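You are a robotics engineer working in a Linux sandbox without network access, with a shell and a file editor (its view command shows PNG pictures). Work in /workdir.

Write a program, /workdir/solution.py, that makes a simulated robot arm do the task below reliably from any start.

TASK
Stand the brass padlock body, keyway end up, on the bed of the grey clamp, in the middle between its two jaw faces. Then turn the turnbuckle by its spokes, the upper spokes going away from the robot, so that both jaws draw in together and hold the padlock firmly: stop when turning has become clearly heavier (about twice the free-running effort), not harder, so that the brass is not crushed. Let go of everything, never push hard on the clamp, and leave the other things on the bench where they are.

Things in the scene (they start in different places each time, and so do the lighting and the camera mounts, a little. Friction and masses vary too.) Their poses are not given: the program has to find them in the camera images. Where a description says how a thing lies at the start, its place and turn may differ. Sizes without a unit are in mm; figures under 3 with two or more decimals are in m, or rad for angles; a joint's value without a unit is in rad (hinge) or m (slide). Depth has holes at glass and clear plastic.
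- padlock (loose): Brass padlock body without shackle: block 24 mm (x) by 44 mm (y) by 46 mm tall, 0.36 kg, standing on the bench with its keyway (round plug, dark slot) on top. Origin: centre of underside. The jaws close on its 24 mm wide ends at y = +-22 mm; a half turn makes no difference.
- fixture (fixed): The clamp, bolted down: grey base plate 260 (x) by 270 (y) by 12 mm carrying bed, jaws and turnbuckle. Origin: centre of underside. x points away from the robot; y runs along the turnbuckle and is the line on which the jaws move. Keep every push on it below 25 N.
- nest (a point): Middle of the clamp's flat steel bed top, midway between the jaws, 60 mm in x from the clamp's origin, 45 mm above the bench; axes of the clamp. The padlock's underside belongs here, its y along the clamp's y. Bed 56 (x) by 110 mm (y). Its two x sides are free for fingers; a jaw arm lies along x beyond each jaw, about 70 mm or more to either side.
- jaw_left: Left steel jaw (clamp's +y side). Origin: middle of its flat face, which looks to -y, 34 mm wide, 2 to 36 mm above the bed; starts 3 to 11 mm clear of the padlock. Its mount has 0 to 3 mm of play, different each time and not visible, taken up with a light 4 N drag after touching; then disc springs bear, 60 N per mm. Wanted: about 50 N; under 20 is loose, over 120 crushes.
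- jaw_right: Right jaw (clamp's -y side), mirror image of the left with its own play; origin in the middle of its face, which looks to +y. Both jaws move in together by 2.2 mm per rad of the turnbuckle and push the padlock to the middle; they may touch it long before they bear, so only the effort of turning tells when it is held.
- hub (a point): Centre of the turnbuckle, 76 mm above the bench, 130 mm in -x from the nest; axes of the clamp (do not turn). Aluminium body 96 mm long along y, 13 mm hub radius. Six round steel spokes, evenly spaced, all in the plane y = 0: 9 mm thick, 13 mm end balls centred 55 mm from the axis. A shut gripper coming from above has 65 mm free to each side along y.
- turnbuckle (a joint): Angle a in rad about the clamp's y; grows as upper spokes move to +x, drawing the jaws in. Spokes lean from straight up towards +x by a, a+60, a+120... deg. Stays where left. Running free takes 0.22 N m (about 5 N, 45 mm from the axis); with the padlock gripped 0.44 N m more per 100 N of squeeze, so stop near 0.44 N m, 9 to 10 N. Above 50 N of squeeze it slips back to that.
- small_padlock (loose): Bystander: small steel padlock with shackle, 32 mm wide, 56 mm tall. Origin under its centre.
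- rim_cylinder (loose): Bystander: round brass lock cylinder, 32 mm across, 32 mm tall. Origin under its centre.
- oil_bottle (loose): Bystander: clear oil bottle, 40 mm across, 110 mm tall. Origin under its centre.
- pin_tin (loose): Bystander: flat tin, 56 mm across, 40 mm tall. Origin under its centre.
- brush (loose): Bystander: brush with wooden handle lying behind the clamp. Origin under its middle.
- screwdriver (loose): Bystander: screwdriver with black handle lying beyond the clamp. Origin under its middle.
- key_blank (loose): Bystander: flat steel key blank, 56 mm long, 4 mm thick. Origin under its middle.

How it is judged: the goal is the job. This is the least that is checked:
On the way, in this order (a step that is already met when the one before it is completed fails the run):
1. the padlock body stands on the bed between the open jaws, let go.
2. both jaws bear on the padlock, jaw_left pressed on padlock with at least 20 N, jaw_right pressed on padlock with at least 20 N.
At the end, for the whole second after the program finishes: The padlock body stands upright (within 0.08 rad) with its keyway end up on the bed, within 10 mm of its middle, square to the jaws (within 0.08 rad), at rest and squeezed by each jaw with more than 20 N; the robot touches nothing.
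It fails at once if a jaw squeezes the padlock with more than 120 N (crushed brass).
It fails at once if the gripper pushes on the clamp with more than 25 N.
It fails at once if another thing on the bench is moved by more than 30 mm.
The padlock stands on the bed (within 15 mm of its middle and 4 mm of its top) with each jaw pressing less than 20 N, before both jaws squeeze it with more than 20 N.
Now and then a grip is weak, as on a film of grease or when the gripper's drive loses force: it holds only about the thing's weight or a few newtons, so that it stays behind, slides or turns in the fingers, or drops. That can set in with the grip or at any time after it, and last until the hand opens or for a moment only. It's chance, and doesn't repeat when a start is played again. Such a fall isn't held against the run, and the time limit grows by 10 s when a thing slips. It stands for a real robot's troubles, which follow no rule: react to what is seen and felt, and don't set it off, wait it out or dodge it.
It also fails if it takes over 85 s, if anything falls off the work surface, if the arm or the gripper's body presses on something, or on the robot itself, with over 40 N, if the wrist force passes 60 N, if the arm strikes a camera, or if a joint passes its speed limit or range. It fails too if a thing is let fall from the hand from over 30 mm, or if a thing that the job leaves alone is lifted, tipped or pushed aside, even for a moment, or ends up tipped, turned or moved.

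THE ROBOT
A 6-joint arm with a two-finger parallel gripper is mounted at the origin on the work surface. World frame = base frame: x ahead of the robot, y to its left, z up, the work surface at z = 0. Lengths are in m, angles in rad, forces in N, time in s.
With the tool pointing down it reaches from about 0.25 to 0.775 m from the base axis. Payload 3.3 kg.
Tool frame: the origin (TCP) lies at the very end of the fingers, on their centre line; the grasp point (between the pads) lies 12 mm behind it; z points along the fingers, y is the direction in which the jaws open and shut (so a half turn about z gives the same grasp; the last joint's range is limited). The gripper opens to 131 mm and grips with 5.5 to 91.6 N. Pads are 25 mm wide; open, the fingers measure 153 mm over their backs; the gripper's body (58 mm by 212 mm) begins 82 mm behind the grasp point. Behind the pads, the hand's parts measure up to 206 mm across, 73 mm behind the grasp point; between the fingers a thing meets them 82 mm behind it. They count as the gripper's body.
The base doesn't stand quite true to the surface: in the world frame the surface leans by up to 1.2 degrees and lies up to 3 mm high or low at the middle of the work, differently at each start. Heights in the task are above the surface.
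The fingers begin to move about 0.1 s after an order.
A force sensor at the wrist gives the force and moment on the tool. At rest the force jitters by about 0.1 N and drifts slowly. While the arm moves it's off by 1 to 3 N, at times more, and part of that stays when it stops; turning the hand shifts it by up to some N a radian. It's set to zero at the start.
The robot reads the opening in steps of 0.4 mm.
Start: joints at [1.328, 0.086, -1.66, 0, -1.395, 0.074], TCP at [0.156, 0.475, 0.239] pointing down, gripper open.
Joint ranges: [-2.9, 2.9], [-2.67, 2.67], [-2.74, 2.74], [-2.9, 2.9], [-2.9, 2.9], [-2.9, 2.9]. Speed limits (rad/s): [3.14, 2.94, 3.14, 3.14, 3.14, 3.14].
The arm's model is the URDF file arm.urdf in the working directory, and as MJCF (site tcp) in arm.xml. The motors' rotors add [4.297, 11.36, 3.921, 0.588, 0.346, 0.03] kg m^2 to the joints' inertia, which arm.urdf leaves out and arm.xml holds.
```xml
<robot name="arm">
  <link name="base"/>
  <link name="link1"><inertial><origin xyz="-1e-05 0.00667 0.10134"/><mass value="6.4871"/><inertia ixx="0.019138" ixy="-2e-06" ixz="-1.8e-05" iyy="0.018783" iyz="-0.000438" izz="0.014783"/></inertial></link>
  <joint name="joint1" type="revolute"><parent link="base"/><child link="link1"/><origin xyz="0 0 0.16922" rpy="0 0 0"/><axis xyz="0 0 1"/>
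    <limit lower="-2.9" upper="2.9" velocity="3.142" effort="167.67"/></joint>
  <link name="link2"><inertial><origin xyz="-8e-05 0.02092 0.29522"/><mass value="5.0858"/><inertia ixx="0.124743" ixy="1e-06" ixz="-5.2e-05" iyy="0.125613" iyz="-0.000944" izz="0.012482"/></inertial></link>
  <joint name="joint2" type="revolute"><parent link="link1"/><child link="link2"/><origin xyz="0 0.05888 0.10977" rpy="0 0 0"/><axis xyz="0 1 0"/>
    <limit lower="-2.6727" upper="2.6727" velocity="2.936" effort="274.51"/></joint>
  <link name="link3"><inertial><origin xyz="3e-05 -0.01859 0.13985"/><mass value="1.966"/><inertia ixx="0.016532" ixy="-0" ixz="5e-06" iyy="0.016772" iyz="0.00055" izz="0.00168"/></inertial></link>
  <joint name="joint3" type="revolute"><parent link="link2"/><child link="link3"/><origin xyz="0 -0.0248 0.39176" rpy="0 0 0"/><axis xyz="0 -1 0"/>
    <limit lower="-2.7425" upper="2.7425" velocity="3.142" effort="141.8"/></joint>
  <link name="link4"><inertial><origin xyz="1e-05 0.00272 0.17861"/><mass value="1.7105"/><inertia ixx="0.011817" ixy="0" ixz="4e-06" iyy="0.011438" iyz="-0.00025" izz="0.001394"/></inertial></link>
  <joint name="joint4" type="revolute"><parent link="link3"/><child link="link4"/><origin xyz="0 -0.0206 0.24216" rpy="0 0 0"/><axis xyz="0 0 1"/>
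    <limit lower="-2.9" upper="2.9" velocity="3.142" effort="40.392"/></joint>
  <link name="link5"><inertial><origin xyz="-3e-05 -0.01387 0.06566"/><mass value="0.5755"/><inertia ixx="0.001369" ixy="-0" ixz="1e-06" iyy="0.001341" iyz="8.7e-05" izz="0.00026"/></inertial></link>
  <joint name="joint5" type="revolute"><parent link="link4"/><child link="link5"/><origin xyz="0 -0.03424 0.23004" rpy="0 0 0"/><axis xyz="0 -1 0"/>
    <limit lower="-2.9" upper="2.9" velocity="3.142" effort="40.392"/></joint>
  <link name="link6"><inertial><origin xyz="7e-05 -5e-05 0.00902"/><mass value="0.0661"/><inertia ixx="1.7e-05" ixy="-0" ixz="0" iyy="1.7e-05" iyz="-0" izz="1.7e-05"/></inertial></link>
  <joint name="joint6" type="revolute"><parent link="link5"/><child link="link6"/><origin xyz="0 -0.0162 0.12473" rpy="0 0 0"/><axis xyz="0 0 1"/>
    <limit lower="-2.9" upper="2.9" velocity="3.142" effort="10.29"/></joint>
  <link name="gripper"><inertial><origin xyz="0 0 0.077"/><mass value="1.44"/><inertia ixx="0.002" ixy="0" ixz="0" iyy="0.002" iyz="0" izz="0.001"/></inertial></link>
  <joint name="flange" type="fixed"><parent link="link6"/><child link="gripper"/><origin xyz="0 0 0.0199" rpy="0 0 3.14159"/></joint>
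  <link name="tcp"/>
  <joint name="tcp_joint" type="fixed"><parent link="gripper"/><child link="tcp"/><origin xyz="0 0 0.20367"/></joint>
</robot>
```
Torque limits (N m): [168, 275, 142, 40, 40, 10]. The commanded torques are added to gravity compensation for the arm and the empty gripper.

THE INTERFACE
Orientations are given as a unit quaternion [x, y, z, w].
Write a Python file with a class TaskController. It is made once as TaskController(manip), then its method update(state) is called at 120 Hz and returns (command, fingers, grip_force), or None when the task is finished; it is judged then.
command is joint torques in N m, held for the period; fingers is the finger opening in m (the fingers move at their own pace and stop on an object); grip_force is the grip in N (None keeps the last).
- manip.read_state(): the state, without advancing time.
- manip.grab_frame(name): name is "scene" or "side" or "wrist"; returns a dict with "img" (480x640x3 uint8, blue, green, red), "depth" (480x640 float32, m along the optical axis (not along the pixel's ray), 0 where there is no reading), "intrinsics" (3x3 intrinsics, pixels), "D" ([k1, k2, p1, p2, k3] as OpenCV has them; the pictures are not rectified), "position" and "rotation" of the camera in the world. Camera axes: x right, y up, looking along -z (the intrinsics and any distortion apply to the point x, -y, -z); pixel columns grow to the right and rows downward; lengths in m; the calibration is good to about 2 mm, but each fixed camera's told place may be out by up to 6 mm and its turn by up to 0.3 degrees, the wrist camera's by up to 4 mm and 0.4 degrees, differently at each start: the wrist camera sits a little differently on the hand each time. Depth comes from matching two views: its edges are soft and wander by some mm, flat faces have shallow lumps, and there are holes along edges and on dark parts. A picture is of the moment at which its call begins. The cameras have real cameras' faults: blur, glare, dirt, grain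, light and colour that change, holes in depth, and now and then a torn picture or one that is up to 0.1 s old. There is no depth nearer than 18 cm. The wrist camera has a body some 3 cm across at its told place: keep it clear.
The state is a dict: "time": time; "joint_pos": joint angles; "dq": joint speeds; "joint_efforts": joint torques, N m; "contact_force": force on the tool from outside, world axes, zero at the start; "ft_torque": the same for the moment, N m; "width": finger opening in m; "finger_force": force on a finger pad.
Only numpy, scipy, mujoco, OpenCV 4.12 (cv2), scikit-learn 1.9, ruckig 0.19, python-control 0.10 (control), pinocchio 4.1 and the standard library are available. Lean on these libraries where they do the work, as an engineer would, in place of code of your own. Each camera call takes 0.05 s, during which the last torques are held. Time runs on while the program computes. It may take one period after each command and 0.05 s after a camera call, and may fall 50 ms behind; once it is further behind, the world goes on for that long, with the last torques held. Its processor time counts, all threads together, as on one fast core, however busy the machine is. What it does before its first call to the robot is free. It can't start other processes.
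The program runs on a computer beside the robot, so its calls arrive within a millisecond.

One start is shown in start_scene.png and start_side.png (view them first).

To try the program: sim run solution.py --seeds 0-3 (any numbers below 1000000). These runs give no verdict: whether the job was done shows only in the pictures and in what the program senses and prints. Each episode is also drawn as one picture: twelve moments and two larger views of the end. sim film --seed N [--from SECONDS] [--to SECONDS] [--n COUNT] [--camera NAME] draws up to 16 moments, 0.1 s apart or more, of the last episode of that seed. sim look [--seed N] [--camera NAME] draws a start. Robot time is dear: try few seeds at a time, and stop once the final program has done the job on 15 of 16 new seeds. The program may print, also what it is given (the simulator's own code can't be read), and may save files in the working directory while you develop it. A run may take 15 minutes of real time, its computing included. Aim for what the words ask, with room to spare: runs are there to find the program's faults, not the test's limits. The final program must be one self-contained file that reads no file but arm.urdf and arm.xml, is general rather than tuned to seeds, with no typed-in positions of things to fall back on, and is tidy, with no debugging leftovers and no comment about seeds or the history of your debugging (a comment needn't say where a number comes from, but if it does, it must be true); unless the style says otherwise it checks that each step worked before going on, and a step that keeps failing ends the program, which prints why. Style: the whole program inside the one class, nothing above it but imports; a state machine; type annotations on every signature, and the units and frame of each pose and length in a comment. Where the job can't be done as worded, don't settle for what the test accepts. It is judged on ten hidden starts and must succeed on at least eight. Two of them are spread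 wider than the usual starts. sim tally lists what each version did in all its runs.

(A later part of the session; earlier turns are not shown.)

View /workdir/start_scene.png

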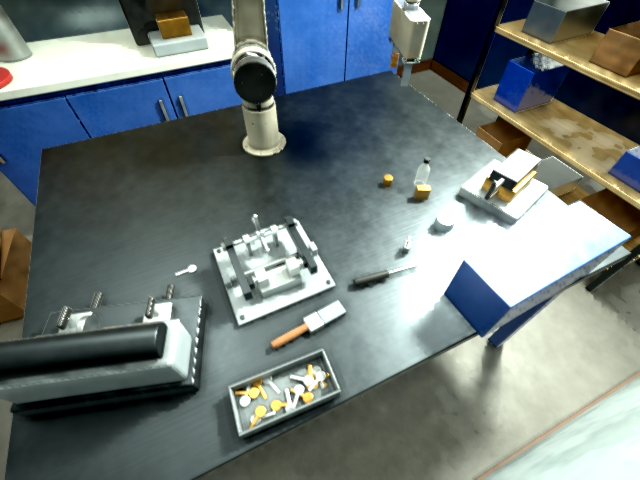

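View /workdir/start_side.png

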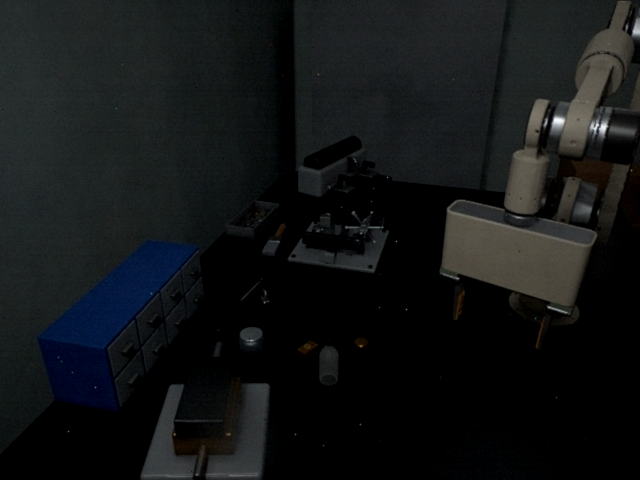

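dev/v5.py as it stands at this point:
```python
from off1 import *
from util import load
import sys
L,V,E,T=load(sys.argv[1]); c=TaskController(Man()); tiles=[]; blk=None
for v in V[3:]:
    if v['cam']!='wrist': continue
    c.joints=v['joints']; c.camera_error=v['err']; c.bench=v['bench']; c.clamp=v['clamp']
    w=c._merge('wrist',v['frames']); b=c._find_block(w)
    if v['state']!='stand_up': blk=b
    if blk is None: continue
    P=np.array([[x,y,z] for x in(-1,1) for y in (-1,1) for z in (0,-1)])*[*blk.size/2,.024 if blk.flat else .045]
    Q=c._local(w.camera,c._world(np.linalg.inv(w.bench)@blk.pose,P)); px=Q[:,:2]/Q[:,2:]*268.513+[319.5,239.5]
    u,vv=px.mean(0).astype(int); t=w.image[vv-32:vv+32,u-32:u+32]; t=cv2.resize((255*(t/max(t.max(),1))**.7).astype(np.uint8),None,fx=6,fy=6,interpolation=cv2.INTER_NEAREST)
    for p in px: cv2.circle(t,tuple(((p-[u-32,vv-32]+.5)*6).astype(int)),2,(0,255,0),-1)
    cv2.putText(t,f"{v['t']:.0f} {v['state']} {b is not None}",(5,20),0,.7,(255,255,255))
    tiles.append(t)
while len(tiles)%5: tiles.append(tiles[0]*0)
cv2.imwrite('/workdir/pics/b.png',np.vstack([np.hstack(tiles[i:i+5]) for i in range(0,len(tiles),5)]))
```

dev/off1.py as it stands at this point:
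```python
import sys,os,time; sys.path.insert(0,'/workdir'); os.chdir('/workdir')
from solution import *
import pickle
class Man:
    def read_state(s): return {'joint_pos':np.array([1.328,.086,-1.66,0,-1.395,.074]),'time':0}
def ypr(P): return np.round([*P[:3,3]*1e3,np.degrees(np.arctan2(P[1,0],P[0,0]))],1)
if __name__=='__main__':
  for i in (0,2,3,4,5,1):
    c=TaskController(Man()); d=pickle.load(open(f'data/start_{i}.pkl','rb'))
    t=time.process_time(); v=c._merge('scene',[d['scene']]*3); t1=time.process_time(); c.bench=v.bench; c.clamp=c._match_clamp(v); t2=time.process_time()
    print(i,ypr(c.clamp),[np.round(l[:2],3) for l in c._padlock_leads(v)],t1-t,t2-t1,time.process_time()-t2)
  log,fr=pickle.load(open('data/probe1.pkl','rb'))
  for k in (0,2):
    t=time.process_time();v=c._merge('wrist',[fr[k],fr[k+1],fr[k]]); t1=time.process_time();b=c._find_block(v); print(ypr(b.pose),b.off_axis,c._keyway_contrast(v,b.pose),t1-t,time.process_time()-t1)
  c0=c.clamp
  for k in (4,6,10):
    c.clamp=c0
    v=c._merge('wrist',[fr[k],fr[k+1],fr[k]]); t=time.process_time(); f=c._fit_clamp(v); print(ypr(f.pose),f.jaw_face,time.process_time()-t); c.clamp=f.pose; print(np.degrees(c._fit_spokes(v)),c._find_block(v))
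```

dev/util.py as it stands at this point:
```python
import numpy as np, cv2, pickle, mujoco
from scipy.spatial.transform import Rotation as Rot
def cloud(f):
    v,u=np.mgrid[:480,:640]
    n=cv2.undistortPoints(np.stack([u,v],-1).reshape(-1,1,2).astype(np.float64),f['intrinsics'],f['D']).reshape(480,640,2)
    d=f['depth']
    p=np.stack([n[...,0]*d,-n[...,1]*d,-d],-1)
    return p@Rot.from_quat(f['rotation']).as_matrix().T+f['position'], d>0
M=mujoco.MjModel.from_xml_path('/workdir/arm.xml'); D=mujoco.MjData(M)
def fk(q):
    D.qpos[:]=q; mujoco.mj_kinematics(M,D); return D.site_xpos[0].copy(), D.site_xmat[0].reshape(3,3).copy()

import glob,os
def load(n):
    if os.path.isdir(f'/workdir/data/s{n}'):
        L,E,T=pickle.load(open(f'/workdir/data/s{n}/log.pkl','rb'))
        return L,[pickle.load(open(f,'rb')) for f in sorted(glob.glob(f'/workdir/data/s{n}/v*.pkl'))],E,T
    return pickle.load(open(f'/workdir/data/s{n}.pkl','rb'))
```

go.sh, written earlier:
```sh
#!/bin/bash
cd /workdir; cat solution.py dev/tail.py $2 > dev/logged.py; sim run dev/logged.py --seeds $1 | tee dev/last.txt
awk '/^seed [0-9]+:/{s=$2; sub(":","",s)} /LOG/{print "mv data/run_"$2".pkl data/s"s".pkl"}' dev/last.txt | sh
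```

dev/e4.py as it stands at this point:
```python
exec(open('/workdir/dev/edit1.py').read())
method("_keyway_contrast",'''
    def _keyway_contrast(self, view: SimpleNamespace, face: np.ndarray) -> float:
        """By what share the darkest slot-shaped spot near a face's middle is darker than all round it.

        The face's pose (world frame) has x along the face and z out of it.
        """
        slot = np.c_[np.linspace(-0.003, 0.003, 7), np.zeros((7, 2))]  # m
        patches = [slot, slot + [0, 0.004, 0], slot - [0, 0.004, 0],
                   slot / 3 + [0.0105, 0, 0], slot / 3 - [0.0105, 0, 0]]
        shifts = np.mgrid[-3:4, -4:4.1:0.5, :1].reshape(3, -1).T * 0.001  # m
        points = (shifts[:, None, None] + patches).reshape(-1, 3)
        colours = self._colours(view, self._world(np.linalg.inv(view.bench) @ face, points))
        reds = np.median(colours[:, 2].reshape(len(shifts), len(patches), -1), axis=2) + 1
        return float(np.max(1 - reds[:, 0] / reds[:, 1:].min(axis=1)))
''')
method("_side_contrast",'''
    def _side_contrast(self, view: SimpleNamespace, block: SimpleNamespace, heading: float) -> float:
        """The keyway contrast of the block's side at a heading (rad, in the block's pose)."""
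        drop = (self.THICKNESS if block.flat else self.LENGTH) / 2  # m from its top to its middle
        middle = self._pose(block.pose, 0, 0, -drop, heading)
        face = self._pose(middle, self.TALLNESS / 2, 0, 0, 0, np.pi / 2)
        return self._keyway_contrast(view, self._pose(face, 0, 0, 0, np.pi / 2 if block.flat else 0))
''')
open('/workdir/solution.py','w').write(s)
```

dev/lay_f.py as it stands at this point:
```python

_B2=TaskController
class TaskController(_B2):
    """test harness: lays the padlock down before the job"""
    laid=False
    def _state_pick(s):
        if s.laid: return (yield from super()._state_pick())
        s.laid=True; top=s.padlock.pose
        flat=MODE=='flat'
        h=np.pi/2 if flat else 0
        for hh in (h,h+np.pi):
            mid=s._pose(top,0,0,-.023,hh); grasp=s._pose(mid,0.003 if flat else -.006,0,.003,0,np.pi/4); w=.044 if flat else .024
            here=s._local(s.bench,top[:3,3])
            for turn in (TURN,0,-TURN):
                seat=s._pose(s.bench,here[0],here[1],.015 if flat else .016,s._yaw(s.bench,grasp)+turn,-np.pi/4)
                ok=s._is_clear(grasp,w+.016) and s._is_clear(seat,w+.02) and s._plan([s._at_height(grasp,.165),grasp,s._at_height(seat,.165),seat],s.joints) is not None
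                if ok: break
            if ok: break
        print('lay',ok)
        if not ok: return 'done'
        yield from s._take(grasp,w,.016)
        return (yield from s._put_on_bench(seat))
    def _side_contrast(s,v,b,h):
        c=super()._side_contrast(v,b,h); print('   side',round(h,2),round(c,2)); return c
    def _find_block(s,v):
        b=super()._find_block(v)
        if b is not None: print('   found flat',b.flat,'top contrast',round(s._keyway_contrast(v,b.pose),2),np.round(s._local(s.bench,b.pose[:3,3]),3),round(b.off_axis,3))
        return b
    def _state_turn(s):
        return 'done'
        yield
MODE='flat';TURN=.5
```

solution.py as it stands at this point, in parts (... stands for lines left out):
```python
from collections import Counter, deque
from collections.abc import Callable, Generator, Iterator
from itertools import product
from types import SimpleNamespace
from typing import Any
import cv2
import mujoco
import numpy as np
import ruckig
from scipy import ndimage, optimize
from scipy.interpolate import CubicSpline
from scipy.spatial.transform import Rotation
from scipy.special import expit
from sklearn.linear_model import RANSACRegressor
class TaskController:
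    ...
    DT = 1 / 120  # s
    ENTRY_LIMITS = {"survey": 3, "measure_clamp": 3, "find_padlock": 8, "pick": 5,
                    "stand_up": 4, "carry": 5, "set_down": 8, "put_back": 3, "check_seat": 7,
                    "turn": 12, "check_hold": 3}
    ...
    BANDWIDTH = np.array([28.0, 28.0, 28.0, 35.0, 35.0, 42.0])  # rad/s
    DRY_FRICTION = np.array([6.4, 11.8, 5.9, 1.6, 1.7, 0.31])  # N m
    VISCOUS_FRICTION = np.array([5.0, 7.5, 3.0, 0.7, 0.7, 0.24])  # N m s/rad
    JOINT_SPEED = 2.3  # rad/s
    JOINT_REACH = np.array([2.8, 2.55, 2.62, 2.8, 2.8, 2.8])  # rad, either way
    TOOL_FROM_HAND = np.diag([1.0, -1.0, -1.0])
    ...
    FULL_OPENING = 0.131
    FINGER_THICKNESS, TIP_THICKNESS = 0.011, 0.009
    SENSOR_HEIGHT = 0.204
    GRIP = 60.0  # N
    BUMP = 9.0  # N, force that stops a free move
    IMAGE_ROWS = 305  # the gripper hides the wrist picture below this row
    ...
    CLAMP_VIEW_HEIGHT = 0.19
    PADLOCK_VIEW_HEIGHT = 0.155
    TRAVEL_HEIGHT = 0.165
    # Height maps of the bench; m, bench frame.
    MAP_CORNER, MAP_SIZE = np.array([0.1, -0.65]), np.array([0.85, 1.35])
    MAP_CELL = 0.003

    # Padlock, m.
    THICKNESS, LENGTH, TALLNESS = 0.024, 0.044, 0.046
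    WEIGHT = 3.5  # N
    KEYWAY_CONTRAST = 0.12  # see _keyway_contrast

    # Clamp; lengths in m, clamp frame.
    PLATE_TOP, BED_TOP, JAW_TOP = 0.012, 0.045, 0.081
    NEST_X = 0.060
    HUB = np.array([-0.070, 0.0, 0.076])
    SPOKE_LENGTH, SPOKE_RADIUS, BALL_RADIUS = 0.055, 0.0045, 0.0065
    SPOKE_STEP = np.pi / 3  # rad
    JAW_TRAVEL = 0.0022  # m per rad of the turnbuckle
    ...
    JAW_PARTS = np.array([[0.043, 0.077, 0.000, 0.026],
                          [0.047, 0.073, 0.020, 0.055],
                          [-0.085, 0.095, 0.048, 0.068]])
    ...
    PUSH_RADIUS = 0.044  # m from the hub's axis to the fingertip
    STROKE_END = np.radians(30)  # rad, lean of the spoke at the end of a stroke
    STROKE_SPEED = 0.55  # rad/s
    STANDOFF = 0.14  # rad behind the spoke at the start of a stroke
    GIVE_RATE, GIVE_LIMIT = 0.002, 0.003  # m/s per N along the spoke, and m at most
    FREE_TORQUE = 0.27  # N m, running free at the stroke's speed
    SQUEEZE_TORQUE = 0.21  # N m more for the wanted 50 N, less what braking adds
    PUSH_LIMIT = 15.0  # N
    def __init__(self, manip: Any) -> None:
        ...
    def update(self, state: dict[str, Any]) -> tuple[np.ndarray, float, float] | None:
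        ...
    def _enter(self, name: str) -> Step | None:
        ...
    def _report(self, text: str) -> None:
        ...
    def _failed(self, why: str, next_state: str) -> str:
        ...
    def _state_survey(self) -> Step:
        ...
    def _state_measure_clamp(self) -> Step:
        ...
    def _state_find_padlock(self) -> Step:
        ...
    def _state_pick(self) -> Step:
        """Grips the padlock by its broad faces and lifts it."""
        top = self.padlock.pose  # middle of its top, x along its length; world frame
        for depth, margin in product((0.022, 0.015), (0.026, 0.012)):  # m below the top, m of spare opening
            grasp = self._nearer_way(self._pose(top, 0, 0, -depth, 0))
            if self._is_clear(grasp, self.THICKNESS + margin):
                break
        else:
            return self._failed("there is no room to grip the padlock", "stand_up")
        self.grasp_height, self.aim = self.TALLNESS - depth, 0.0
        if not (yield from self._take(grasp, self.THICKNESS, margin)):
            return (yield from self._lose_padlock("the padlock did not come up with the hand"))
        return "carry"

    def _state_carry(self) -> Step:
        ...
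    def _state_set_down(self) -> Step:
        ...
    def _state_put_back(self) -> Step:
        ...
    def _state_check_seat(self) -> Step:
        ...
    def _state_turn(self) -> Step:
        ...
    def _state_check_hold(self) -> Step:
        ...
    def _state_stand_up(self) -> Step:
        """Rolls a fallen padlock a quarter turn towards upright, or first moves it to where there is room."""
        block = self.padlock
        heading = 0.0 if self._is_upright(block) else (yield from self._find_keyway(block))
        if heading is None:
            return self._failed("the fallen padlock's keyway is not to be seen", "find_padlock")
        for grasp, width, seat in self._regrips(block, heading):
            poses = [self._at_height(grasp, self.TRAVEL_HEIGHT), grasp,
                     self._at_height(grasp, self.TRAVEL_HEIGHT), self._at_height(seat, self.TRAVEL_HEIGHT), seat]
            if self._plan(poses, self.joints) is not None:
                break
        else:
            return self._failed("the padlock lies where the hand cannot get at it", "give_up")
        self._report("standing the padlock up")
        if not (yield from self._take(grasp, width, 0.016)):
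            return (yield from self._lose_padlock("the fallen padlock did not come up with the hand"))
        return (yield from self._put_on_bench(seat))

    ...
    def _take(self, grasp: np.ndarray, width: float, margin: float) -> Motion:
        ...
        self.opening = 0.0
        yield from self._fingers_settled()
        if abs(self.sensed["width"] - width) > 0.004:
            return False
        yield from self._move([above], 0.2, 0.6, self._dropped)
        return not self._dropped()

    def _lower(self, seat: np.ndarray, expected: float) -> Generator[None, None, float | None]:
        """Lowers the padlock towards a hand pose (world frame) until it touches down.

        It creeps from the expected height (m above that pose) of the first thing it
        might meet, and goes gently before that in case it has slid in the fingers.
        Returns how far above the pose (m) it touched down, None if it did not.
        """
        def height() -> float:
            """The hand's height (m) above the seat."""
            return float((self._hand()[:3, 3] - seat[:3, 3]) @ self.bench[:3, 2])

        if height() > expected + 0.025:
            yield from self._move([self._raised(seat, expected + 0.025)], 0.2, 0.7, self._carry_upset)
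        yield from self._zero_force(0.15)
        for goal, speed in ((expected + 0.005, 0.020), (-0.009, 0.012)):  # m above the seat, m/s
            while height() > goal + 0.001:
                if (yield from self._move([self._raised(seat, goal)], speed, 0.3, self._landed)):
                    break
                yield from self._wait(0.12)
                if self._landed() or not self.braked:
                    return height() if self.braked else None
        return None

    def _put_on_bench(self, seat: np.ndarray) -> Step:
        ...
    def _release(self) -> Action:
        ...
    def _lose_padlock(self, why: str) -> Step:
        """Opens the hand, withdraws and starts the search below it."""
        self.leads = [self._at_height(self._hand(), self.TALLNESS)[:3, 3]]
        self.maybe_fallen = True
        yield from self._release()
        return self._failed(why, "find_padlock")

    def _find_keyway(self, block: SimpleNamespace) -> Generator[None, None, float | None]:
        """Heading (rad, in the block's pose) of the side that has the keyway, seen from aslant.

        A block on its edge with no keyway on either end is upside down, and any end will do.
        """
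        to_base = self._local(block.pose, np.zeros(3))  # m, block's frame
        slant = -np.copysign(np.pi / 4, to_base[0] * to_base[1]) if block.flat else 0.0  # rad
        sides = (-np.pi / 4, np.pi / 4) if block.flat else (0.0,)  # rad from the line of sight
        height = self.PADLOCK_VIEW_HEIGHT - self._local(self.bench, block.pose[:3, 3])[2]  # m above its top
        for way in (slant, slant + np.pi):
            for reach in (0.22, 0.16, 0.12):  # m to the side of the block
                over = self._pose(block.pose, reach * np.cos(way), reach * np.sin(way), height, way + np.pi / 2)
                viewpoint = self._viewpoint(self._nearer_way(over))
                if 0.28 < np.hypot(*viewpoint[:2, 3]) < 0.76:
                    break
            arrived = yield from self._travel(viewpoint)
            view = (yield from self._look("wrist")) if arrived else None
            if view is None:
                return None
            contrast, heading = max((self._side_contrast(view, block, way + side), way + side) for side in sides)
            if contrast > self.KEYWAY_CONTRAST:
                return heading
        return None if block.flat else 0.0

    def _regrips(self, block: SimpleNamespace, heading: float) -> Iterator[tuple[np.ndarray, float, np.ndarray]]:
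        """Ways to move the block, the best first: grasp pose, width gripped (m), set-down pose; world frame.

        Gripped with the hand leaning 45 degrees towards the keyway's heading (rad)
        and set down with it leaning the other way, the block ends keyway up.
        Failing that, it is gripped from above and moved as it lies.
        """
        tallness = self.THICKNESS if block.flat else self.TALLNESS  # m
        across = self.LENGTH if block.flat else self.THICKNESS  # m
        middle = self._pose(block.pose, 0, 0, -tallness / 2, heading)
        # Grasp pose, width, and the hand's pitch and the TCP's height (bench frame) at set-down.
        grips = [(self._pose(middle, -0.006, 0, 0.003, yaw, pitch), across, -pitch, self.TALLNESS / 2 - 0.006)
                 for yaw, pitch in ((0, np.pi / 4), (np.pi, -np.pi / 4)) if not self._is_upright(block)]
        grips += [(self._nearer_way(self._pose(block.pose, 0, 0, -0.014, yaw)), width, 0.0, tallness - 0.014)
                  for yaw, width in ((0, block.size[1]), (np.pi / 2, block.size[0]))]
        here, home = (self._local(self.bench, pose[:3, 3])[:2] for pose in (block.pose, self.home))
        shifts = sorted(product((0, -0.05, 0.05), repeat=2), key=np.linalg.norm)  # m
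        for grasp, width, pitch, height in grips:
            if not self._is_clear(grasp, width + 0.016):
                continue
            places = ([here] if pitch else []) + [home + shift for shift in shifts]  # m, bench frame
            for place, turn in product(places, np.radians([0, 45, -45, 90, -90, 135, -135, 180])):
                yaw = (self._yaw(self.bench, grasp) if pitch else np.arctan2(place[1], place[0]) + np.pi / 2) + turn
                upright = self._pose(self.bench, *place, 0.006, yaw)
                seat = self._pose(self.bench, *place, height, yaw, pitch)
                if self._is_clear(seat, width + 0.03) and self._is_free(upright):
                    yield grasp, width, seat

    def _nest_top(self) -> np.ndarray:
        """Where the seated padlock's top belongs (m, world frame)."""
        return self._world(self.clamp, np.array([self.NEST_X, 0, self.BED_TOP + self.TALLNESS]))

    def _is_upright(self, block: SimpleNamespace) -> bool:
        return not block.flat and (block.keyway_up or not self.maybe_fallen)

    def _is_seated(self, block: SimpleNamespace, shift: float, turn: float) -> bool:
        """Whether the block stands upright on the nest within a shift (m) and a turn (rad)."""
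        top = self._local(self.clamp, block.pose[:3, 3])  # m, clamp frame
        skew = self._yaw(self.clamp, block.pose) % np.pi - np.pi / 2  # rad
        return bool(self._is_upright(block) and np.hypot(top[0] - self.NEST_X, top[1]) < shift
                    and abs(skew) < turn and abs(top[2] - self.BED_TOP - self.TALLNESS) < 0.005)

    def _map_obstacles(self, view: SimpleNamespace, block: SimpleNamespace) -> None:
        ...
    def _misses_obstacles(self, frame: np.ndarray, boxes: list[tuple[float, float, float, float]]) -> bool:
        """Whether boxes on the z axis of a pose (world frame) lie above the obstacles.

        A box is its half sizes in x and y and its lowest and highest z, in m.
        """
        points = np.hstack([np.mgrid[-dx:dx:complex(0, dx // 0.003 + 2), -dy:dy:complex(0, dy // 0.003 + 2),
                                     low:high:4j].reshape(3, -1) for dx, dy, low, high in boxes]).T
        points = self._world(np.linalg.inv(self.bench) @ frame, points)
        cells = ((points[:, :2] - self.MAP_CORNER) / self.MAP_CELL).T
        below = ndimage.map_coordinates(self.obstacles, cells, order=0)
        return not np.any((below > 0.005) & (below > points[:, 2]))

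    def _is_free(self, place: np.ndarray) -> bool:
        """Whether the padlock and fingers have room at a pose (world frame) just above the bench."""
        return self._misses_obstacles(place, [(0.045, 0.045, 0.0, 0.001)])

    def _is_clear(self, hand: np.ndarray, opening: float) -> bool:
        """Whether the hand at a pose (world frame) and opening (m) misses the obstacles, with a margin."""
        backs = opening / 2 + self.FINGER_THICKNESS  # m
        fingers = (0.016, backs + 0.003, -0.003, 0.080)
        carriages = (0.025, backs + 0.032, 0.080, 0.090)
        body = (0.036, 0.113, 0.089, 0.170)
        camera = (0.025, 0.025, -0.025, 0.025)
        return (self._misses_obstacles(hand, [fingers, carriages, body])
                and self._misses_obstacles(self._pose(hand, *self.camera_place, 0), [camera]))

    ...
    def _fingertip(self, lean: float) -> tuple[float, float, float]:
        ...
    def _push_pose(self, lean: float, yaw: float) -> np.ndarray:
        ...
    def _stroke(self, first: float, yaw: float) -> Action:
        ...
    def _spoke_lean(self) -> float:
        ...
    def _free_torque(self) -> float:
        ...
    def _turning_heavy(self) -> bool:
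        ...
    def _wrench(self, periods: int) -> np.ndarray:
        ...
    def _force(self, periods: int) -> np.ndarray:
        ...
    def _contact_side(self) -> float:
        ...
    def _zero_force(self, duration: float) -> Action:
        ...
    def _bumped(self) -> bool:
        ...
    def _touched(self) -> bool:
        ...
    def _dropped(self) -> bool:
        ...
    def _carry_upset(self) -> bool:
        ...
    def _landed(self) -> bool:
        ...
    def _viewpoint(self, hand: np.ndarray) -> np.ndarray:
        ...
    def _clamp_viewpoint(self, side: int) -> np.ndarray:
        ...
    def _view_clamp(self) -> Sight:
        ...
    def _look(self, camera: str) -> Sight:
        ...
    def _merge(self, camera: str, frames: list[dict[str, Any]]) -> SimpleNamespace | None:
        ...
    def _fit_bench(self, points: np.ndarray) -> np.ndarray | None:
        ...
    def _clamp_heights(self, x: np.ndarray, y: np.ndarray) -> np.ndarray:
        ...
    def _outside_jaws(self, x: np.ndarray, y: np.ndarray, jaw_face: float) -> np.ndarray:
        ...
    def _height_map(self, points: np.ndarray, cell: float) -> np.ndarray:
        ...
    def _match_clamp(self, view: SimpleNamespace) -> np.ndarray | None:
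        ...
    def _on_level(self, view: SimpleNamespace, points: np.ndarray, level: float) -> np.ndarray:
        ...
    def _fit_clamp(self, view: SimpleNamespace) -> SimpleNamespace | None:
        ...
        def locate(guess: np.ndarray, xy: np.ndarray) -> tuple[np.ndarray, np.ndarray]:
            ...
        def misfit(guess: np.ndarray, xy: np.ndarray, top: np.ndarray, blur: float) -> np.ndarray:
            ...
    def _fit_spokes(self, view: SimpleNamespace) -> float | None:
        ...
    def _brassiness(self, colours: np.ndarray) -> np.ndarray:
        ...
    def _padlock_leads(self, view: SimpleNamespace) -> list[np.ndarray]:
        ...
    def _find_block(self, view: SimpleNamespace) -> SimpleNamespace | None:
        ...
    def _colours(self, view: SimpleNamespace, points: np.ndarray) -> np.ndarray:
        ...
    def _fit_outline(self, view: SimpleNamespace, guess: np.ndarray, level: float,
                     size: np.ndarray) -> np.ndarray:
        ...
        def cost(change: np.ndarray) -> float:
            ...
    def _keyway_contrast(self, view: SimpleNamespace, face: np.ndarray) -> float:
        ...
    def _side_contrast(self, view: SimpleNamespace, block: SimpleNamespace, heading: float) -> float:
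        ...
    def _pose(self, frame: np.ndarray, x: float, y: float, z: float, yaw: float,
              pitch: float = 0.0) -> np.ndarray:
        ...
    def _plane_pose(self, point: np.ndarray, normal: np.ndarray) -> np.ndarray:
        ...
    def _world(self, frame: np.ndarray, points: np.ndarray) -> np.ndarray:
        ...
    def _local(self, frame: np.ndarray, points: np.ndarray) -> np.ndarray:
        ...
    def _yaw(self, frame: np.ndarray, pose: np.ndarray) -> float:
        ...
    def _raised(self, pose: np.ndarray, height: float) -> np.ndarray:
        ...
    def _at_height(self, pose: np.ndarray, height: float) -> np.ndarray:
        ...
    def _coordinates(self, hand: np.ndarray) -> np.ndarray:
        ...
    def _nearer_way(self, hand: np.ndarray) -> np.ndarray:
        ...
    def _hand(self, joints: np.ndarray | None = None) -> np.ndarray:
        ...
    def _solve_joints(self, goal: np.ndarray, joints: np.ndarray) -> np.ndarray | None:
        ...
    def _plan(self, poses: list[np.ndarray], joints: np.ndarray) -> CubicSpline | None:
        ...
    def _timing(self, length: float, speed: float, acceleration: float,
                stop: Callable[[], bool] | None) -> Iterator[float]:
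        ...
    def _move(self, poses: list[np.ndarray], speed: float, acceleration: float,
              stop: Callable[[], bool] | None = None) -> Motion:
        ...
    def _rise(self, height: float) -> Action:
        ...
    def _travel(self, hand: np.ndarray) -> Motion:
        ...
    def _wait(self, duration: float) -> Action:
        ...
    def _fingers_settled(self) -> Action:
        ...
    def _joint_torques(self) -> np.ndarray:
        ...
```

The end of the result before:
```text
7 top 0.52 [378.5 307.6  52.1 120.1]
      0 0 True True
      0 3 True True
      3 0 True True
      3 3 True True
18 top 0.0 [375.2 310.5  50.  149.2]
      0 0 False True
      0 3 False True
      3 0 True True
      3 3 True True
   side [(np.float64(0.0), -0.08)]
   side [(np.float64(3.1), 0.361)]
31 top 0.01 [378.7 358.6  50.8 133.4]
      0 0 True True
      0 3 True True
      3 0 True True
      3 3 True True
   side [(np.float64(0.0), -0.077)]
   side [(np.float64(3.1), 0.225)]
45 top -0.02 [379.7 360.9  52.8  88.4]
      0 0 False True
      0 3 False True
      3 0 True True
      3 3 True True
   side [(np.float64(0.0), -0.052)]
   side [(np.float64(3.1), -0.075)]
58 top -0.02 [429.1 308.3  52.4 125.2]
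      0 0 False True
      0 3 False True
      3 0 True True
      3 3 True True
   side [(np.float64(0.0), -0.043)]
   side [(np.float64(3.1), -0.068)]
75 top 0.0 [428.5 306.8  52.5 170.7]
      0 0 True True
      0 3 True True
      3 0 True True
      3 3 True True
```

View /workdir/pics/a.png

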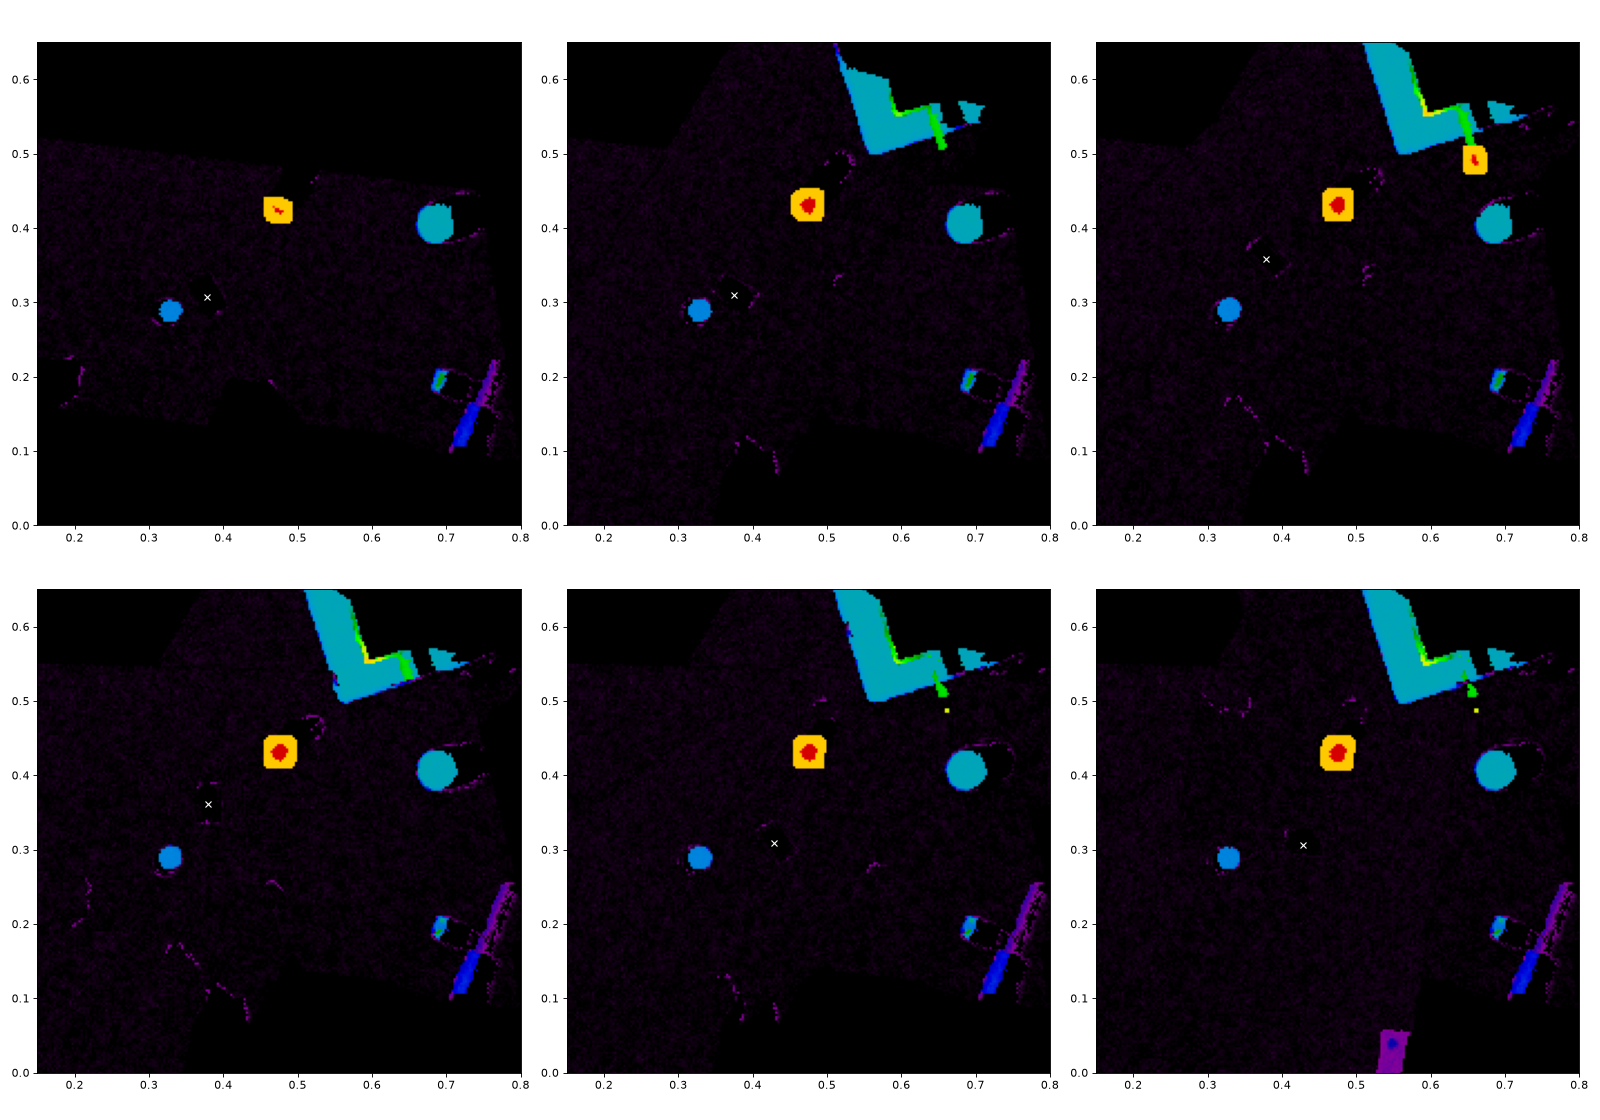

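```bash
cd /workdir; cat > dev/e5.py <<'E'
exec(open('/workdir/dev/edit1.py').read())
rep("KEYWAY_CONTRAST = 0.12","KEYWAY_CONTRAST = 0.08")
rep("product((0.022, 0.015), (0.026, 0.012))","product((0.022, 0.015), (0.022, 0.011))")
rep("fingers = (0.016, backs + 0.003, -0.003, 0.080)","fingers = (0.017, backs + 0.005, -0.004, 0.080)")
rep("(below > 0.005)","(below > 0.009)")
rep('''        heading = 0.0 if self._is_upright(block) else (yield from self._find_keyway(block))
        if heading is None:
''','''        headings = [] if self._is_upright(block) else (yield from self._find_keyway(block))
        if headings is None:
''')
rep("in self._regrips(block, heading):","in self._regrips(block, headings):")
rep('''Generator[None, None, float | None]:
        """Heading (rad, in the block's pose) of the side that has the keyway, seen from aslant.

        A block on its edge with no keyway on either end is upside down, and any end will do.
''','''Generator[None, None, list[float] | None]:
        """Headings (rad, in the block's pose) of the sides worth rolling to the top, seen from aslant.

        That is the side with the keyway, or either end of a block that is upside down.
''')
rep('''                return heading
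        return None if block.flat else 0.0''','''                return [heading]
        return None if block.flat else [0.0, np.pi]''')
method("_regrips",'''
    def _regrips(self, block: SimpleNamespace,
                 headings: list[float]) -> Iterator[tuple[np.ndarray, float, np.ndarray]]:
        """Ways to move the block, the best first: grasp pose, width gripped (m), set-down pose; world frame.

        Gripped with the hand leaning 45 degrees towards one of the headings (rad, in
        the block's pose) and set down with it leaning the other way, the block ends
        with that side up. Failing that, it is gripped from above and moved as it
        lies to where there is room.
        """
        tallness = self.THICKNESS if block.flat else self.TALLNESS  # m
        across = self.LENGTH if block.flat else self.THICKNESS  # m
        here, home = (self._local(self.bench, pose[:3, 3])[:2] for pose in (block.pose, self.home))
        shifts = sorted(product((0, -0.05, 0.05), repeat=2), key=np.linalg.norm)  # m
        places = [place for place in [here, *(home + shifts)] if self._is_free(place)]  # m, bench frame
        turns = np.radians([0, 45, -45, 90, -90, 135, -135, 180])

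        rolls = [(self._pose(self._pose(block.pose, 0, 0, -tallness / 2, heading), -0.006, 0, 0.003, yaw, pitch), pitch)
                 for heading in headings for yaw, pitch in ((0, np.pi / 4), (np.pi, -np.pi / 4))]
        for grasp, pitch in rolls:
            if self._is_clear(grasp, across + 0.016):
                for place, turn in product(places, turns):
                    seat = self._pose(self.bench, *place, self.TALLNESS / 2 - 0.006,
                                      self._yaw(self.bench, grasp) + turn, -pitch)
                    if self._is_clear(seat, across + 0.024):
                        yield grasp, across, seat

        for yaw, width in ((0, block.size[1]), (np.pi / 2, block.size[0])):
            grasp = self._nearer_way(self._pose(block.pose, 0, 0, -0.014, yaw))
            if self._is_clear(grasp, width + 0.016):
                for place, turn in product(places, turns):
                    seat = self._pose(self.bench, *place, tallness - 0.014, self._yaw(self.bench, grasp) + turn)
                    next_grasps = [seat @ np.linalg.inv(grasp) @ roll for roll, _ in rolls]
                    if self._is_clear(seat, width + 0.024) and (not rolls or any(
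                            np.hypot(*self._pose(hand, 0, 0, 0.35, 0)[:2, 3]) < 0.72
                            and self._is_clear(hand, across + 0.03) for hand in next_grasps)):
                        yield grasp, width, seat
''')
method("_is_free",'''
    def _is_free(self, place: np.ndarray) -> bool:
        """Whether the bench is bare around x, y (m, bench frame)."""
        return self._misses_obstacles(self._pose(self.bench, *place, 0, 0), [(0.045, 0.045, 0.0, 0.001)])
''')
open('/workdir/solution.py','w').write(s)
E
python dev/e5.py
cat > dev/drop.py <<'E'

_B2=TaskController
class TaskController(_B2):
    """test harness: lets go once in mid-carry"""
    t0=None
    def update(s,st):
        r=super().update(st)
        if s.cur=='carry' and s.t0 is None: s.t0=st['time']+DELAY
        if r is not None and s.t0 is not None and 0<st['time']-s.t0<.2: return r[0],.03,r[2]
        return r
    def _side_contrast(s,v,b,h):
        c=super()._side_contrast(v,b,h); print('   side',round(h,2),round(c,2)); return c
    def _find_block(s,v):
        b=super()._find_block(v)
        if b is not None: print('   found flat',b.flat,'top contrast',round(s._keyway_contrast(v,b.pose),2),np.round(s._local(s.bench,b.pose[:3,3]),3),round(b.off_axis,3))
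        return b
    def _state_turn(s):
        return 'done'
        yield
DELAY=.45
E
dev/go.sh 4 dev/lay_f.py; dev/go.sh 3,5 dev/drop.py
```

```text
seed 4: ran (41.85 s, 0.45 s of it while the program computed)
  peaks (forces smoothed over 0.04 s; joint_speed as a share of its limit): {'wrist_N': 7.0, 'joint_speed': 0.73}
  printed:
    LOG 18576354_23553
      4.9 s: clamp found, jaws 54.9 mm apart
       found flat False top contrast 0.51 [0.447 0.365 0.046] 0.004
    lay True
     16.5 s: the padlock is out of the hand, to be gripped afresh
       found flat True top contrast -0.0 [0.448 0.365 0.024] 0.002
       side -1.57 -0.1
       side 0.0 -0.04
       side 1.57 -0.06
       side 3.14 0.0
     21.2 s: the fallen padlock's keyway is not to be seen
       found flat True top contrast -0.0 [0.447 0.364 0.024] 0.102
       found flat True top contrast 0.01 [0.447 0.364 0.024] 0.001
       side -1.57 -0.06
       side 0.0 -0.05
       side 1.57 -0.06
       side 3.14 -0.01
     26.7 s: the fallen padlock's keyway is not to be seen
       found flat True top contrast -0.0 [0.447 0.364 0.024] 0.103
       found flat True top contrast 0.01 [0.447 0.364 0.024] 0.001
       side -1.57 -0.04
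       side 0.0 -0.04
       side 1.57 -0.06
       side 3.14 -0.01
     32.2 s: the fallen padlock's keyway is not to be seen
       found flat True top contrast -0.0 [0.447 0.364 0.024] 0.104
       found flat True top contrast 0.01 [0.447 0.364 0.024] 0.001
       side -1.57 -0.05
       side 0.0 -0.05
       side 1.57 -0.06
       side 3.14 -0.01
     37.8 s: the fallen padlock's keyway is not to be seen
       found flat True top contrast 0.01 [0.446 0.363 0.024] 0.101
       found flat True top contrast 0.01 [0.448 0.364 0.024] 0.004
    Giving up: the fallen padlock's keyway is not to be seen.
        survey@0.0 measure_clamp@0.3 find_padlock@4.9 pick@6.5 find_padlock@16.5 stand_up@17.6 find_padlock@21.2 stand_up@23.8 find_padlock@26.7 stand_up@29.3 find_padlock@32.2 stand_up@34.9 find_padlock@37.8 stand_up@40.3
seed 4 drawn, picture: /workdir/pics/film_19_4.png
1 run
seed 3: ran (41.82 s, 0.26 s of it while the program computed)
  peaks (forces smoothed over 0.04 s; joint_speed as a share of its limit): {'wrist_N': 4.93, 'joint_speed': 0.73}
  printed:
    LOG 18664055_27839
      4.9 s: clamp found, jaws 53.3 mm apart
       found flat False top contrast 0.52 [0.543 0.164 0.046] 0.005
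     11.3 s: the padlock slipped out on the way
       found flat True top contrast -0.0 [0.601 0.051 0.024] 0.055
       found flat True top contrast 0.0 [0.6   0.05  0.024] 0.002
       side 0.0 0.04
       side 1.57 -0.04
       side 3.14 -0.06
       side 4.71 -0.08
     16.4 s: the fallen padlock's keyway is not to be seen
     18.5 s: the padlock is not where it was looked for
       found flat True top contrast -0.01 [0.599 0.052 0.025] 0.199
       found flat True top contrast -0.0 [0.6   0.051 0.024] 0.003
       side 0.0 0.02
       side 1.57 -0.03
       side 3.14 -0.06
       side 4.71 -0.06
     24.4 s: the fallen padlock's keyway is not to be seen
     26.4 s: the padlock is not where it was looked for
       found flat True top contrast -0.0 [0.599 0.05  0.025] 0.197
       found flat True top contrast 0.01 [0.601 0.05  0.024] 0.003
       side 0.0 0.01
       side 1.57 -0.04
       side 3.14 -0.08
       side 4.71 -0.09
     32.4 s: the fallen padlock's keyway is not to be seen
     34.4 s: the padlock is not where it was looked for
       found flat True top contrast -0.0 [0.599 0.05  0.025] 0.197
       found flat True top contrast 0.0 [0.601 0.05  0.024] 0.003
       side -1.57 -0.08
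       side 0.0 -0.07
       side 1.57 -0.03
       side 3.14 -0.07
     40.4 s: the fallen padlock's keyway is not to be seen
    Giving up: the fallen padlock's keyway is not to be seen.
        survey@0.0 measure_clamp@0.3 find_padlock@4.9 pick@6.2 carry@10.1 find_padlock@11.3 stand_up@13.4 find_padlock@16.4 find_padlock@18.5 stand_up@21.5 find_padlock@24.4 find_padlock@26.4 stand_up@29.3 find_padlock@32.4 find_padlock@34.4 stand_up@37.3 find_padlock@40.4
seed 5: ran (26.48 s, 0.1 s of it while the program computed)
  peaks (forces smoothed over 0.04 s; joint_speed as a share of its limit): {'wrist_N': 7.01, 'joint_speed': 0.73}
  printed:
    LOG 18664275_27838
      4.7 s: clamp found, jaws 55.3 mm apart
       found flat False top contrast 0.55 [0.45  0.256 0.046] 0.005
     11.1 s: the padlock slipped out on the way
       found flat False top contrast 0.5 [0.536 0.229 0.046] 0.077
       found flat False top contrast 0.52 [0.536 0.23  0.046] 0.002
       block in clamp [ 0.8  0.  -0.3] -0.5 key 0.52 err [ 2.5 -1.3 -0. ] spoke 0.013026613576727108 0.0
       found flat False top contrast 0.52 [0.604 0.026 0.091] 0.036
        survey@0.0 measure_clamp@0.3 find_padlock@4.7 pick@6.0 carry@10.0 find_padlock@11.1 pick@12.9 carry@16.7 set_down@18.0 check_seat@24.1 turn@25.1 done@25.1
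seed 3 drawn, picture: /workdir/pics/film_21_3.png
seed 5 drawn, picture: /workdir/pics/film_21_5.png
2 run
```

```bash
cd /workdir/dev; python v5.py 3; cp ../pics/b.png ../pics/c.png; python v5.py 4; python -c "
import cv2,numpy as np
a=cv2.imread('../pics/b.png')[:768];b=cv2.imread('../pics/c.png')[:768];cv2.imwrite('../pics/b.png',np.vstack([a,b]))"
```

View /workdir/pics/b.png

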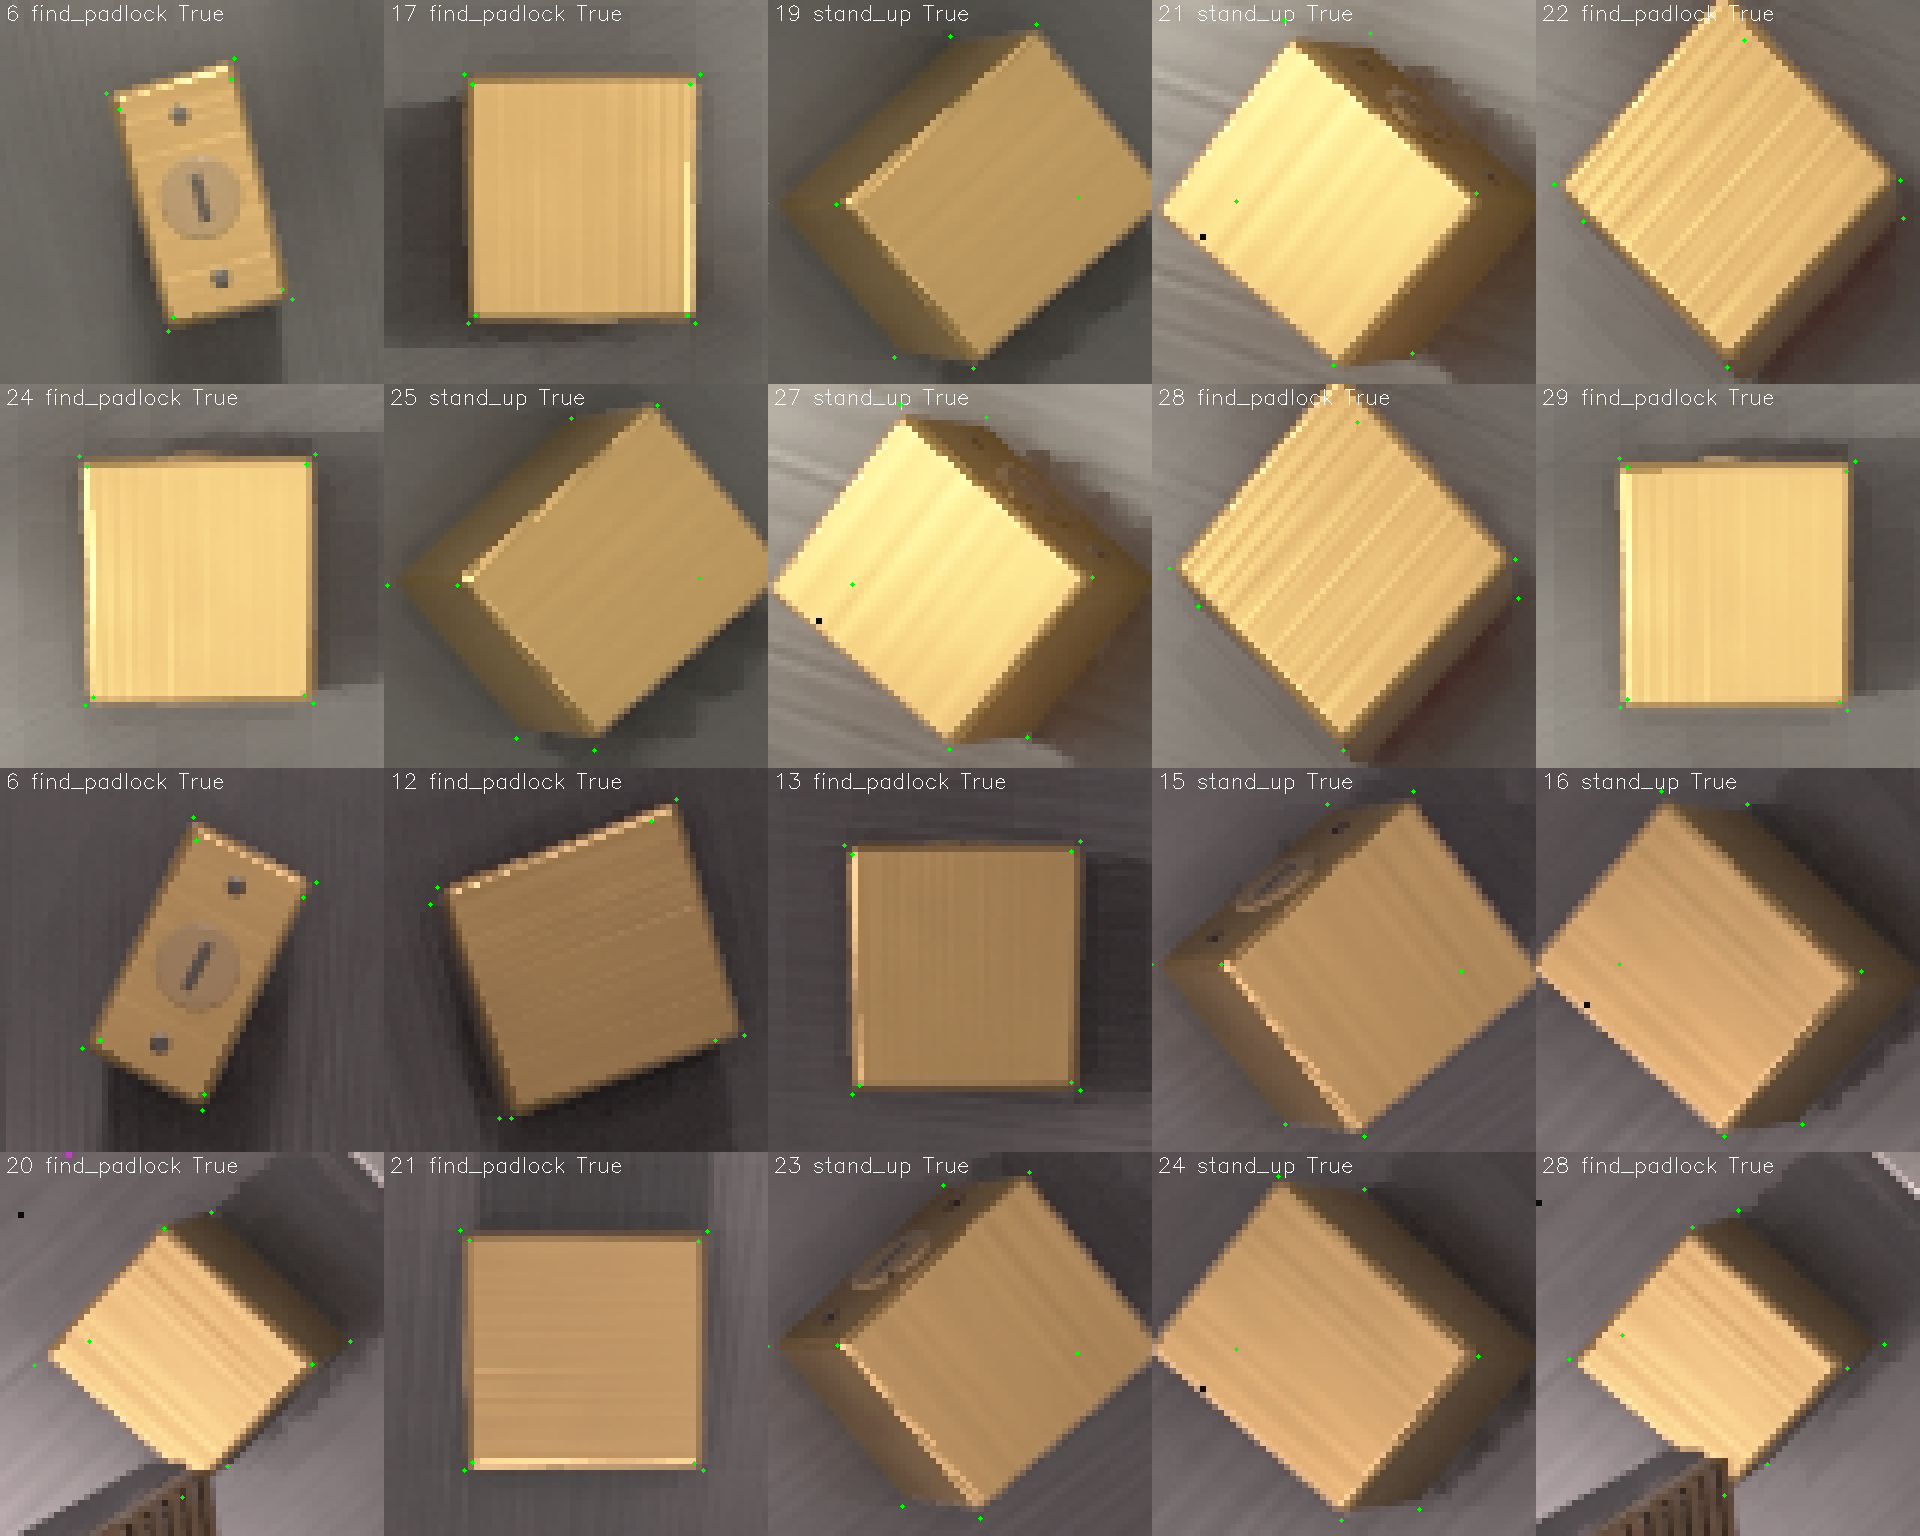

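```bash
cd /workdir; cat > dev/v7.py <<'E'
from off1 import *
from util import load
def rough(c,view,block,heading,L,W):
    drop=(c.THICKNESS if block.flat else c.LENGTH)/2
    face=c._pose(c._pose(c._pose(block.pose,0,0,-drop,heading),c.TALLNESS/2,0,0,0,np.pi/2),0,0,0,np.pi/2 if block.flat else 0)
    g=np.mgrid[-L:L+1,-W:W+1,:1].reshape(3,-1).T*.001
    col=c._colours(view,c._world(np.linalg.inv(view.bench)@face,g)).sum(1).reshape(2*L+1,-1)
    x=np.arange(2*L+1); res=col-np.vander(x,3)@np.polyfit(x,col,2)
    return res.std()/col.mean()
for sd in (3,4,7):
  L,V,E,T=load(sd); c=TaskController(Man()); blk=None; print('seed',sd)
  for v in V[3:]:
    if v['cam']!='wrist': continue
    c.joints=v['joints']; c.camera_error=v['err']; c.bench=v['bench']; c.clamp=v['clamp']
    w=c._merge('wrist',v['frames'])
    if v['state']!='stand_up': blk=c._find_block(w)
    else:
        e=c._local(blk.pose,(w.bench@w.camera)[:3,3]); way=np.arctan2(e[1],e[0]); print(round(v['t']),[(round(float(h),1),[round(float(rough(c,w,blk,h,L,W))*100,1) for L,W in((12,3),(15,4),(18,4))]) for h in np.arange(4)*np.pi/2 if np.cos(h-way)>.45])
E
cd dev; python v7.py
```

```text
seed 3
15 [(0.0, [14.5, 14.1, 15.1]), (1.6, [0.9, 1.1, 1.3])]
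16 [(3.1, [1.1, 1.5, 1.6]), (4.7, [1.3, 1.6, 1.9])]
23 [(0.0, [14.1, 13.6, 14.7]), (1.6, [1.0, 1.3, 1.9])]
24 [(3.1, [0.9, 1.0, 1.6]), (4.7, [1.4, 1.7, 1.9])]
31 [(0.0, [12.4, 12.5, 13.7]), (1.6, [1.1, 1.2, 1.4])]
32 [(3.1, [2.0, 2.3, 2.2]), (4.7, [1.8, 1.9, 2.5])]
39 [(0.0, [19.7, 20.2, 20.6]), (4.7, [2.1, 2.4, 2.9])]
40 [(1.6, [1.6, 2.2, 2.5]), (3.1, [2.0, 2.2, 2.5])]
seed 4
19 [(0.0, [0.6, 0.7, 0.9]), (4.7, [0.8, 1.2, 1.7])]
21 [(1.6, [0.8, 1.0, 1.0]), (3.1, [8.9, 8.1, 12.5])]
25 [(0.0, [0.5, 0.6, 1.3]), (4.7, [1.0, 1.1, 1.5])]
27 [(1.6, [0.6, 0.7, 0.8]), (3.1, [6.1, 6.7, 6.8])]
30 [(0.0, [0.6, 0.7, 1.6]), (4.7, [0.8, 1.2, 1.5])]
32 [(1.6, [0.7, 0.7, 0.7]), (3.1, [7.5, 7.5, 7.3])]
36 [(0.0, [0.6, 0.7, 2.0]), (4.7, [0.7, 0.8, 1.0])]
38 [(1.6, [0.7, 0.7, 0.7]), (3.1, [7.2, 7.1, 6.8])]
seed 7
19 [(0.0, [0.9, 1.1, 1.5])]
21 [(3.1, [11.5, 10.4, 10.3])]
32 [(0.0, [0.9, 0.9, 1.2])]
34 [(3.1, [6.3, 5.4, 6.6])]
47 [(0.0, [0.6, 0.8, 1.1])]
48 [(3.1, [0.2, 0.3, 0.4])]
60 [(0.0, [0.9, 1.1, 1.5])]
62 [(3.1, [0.8, 1.0, 1.3])]
```

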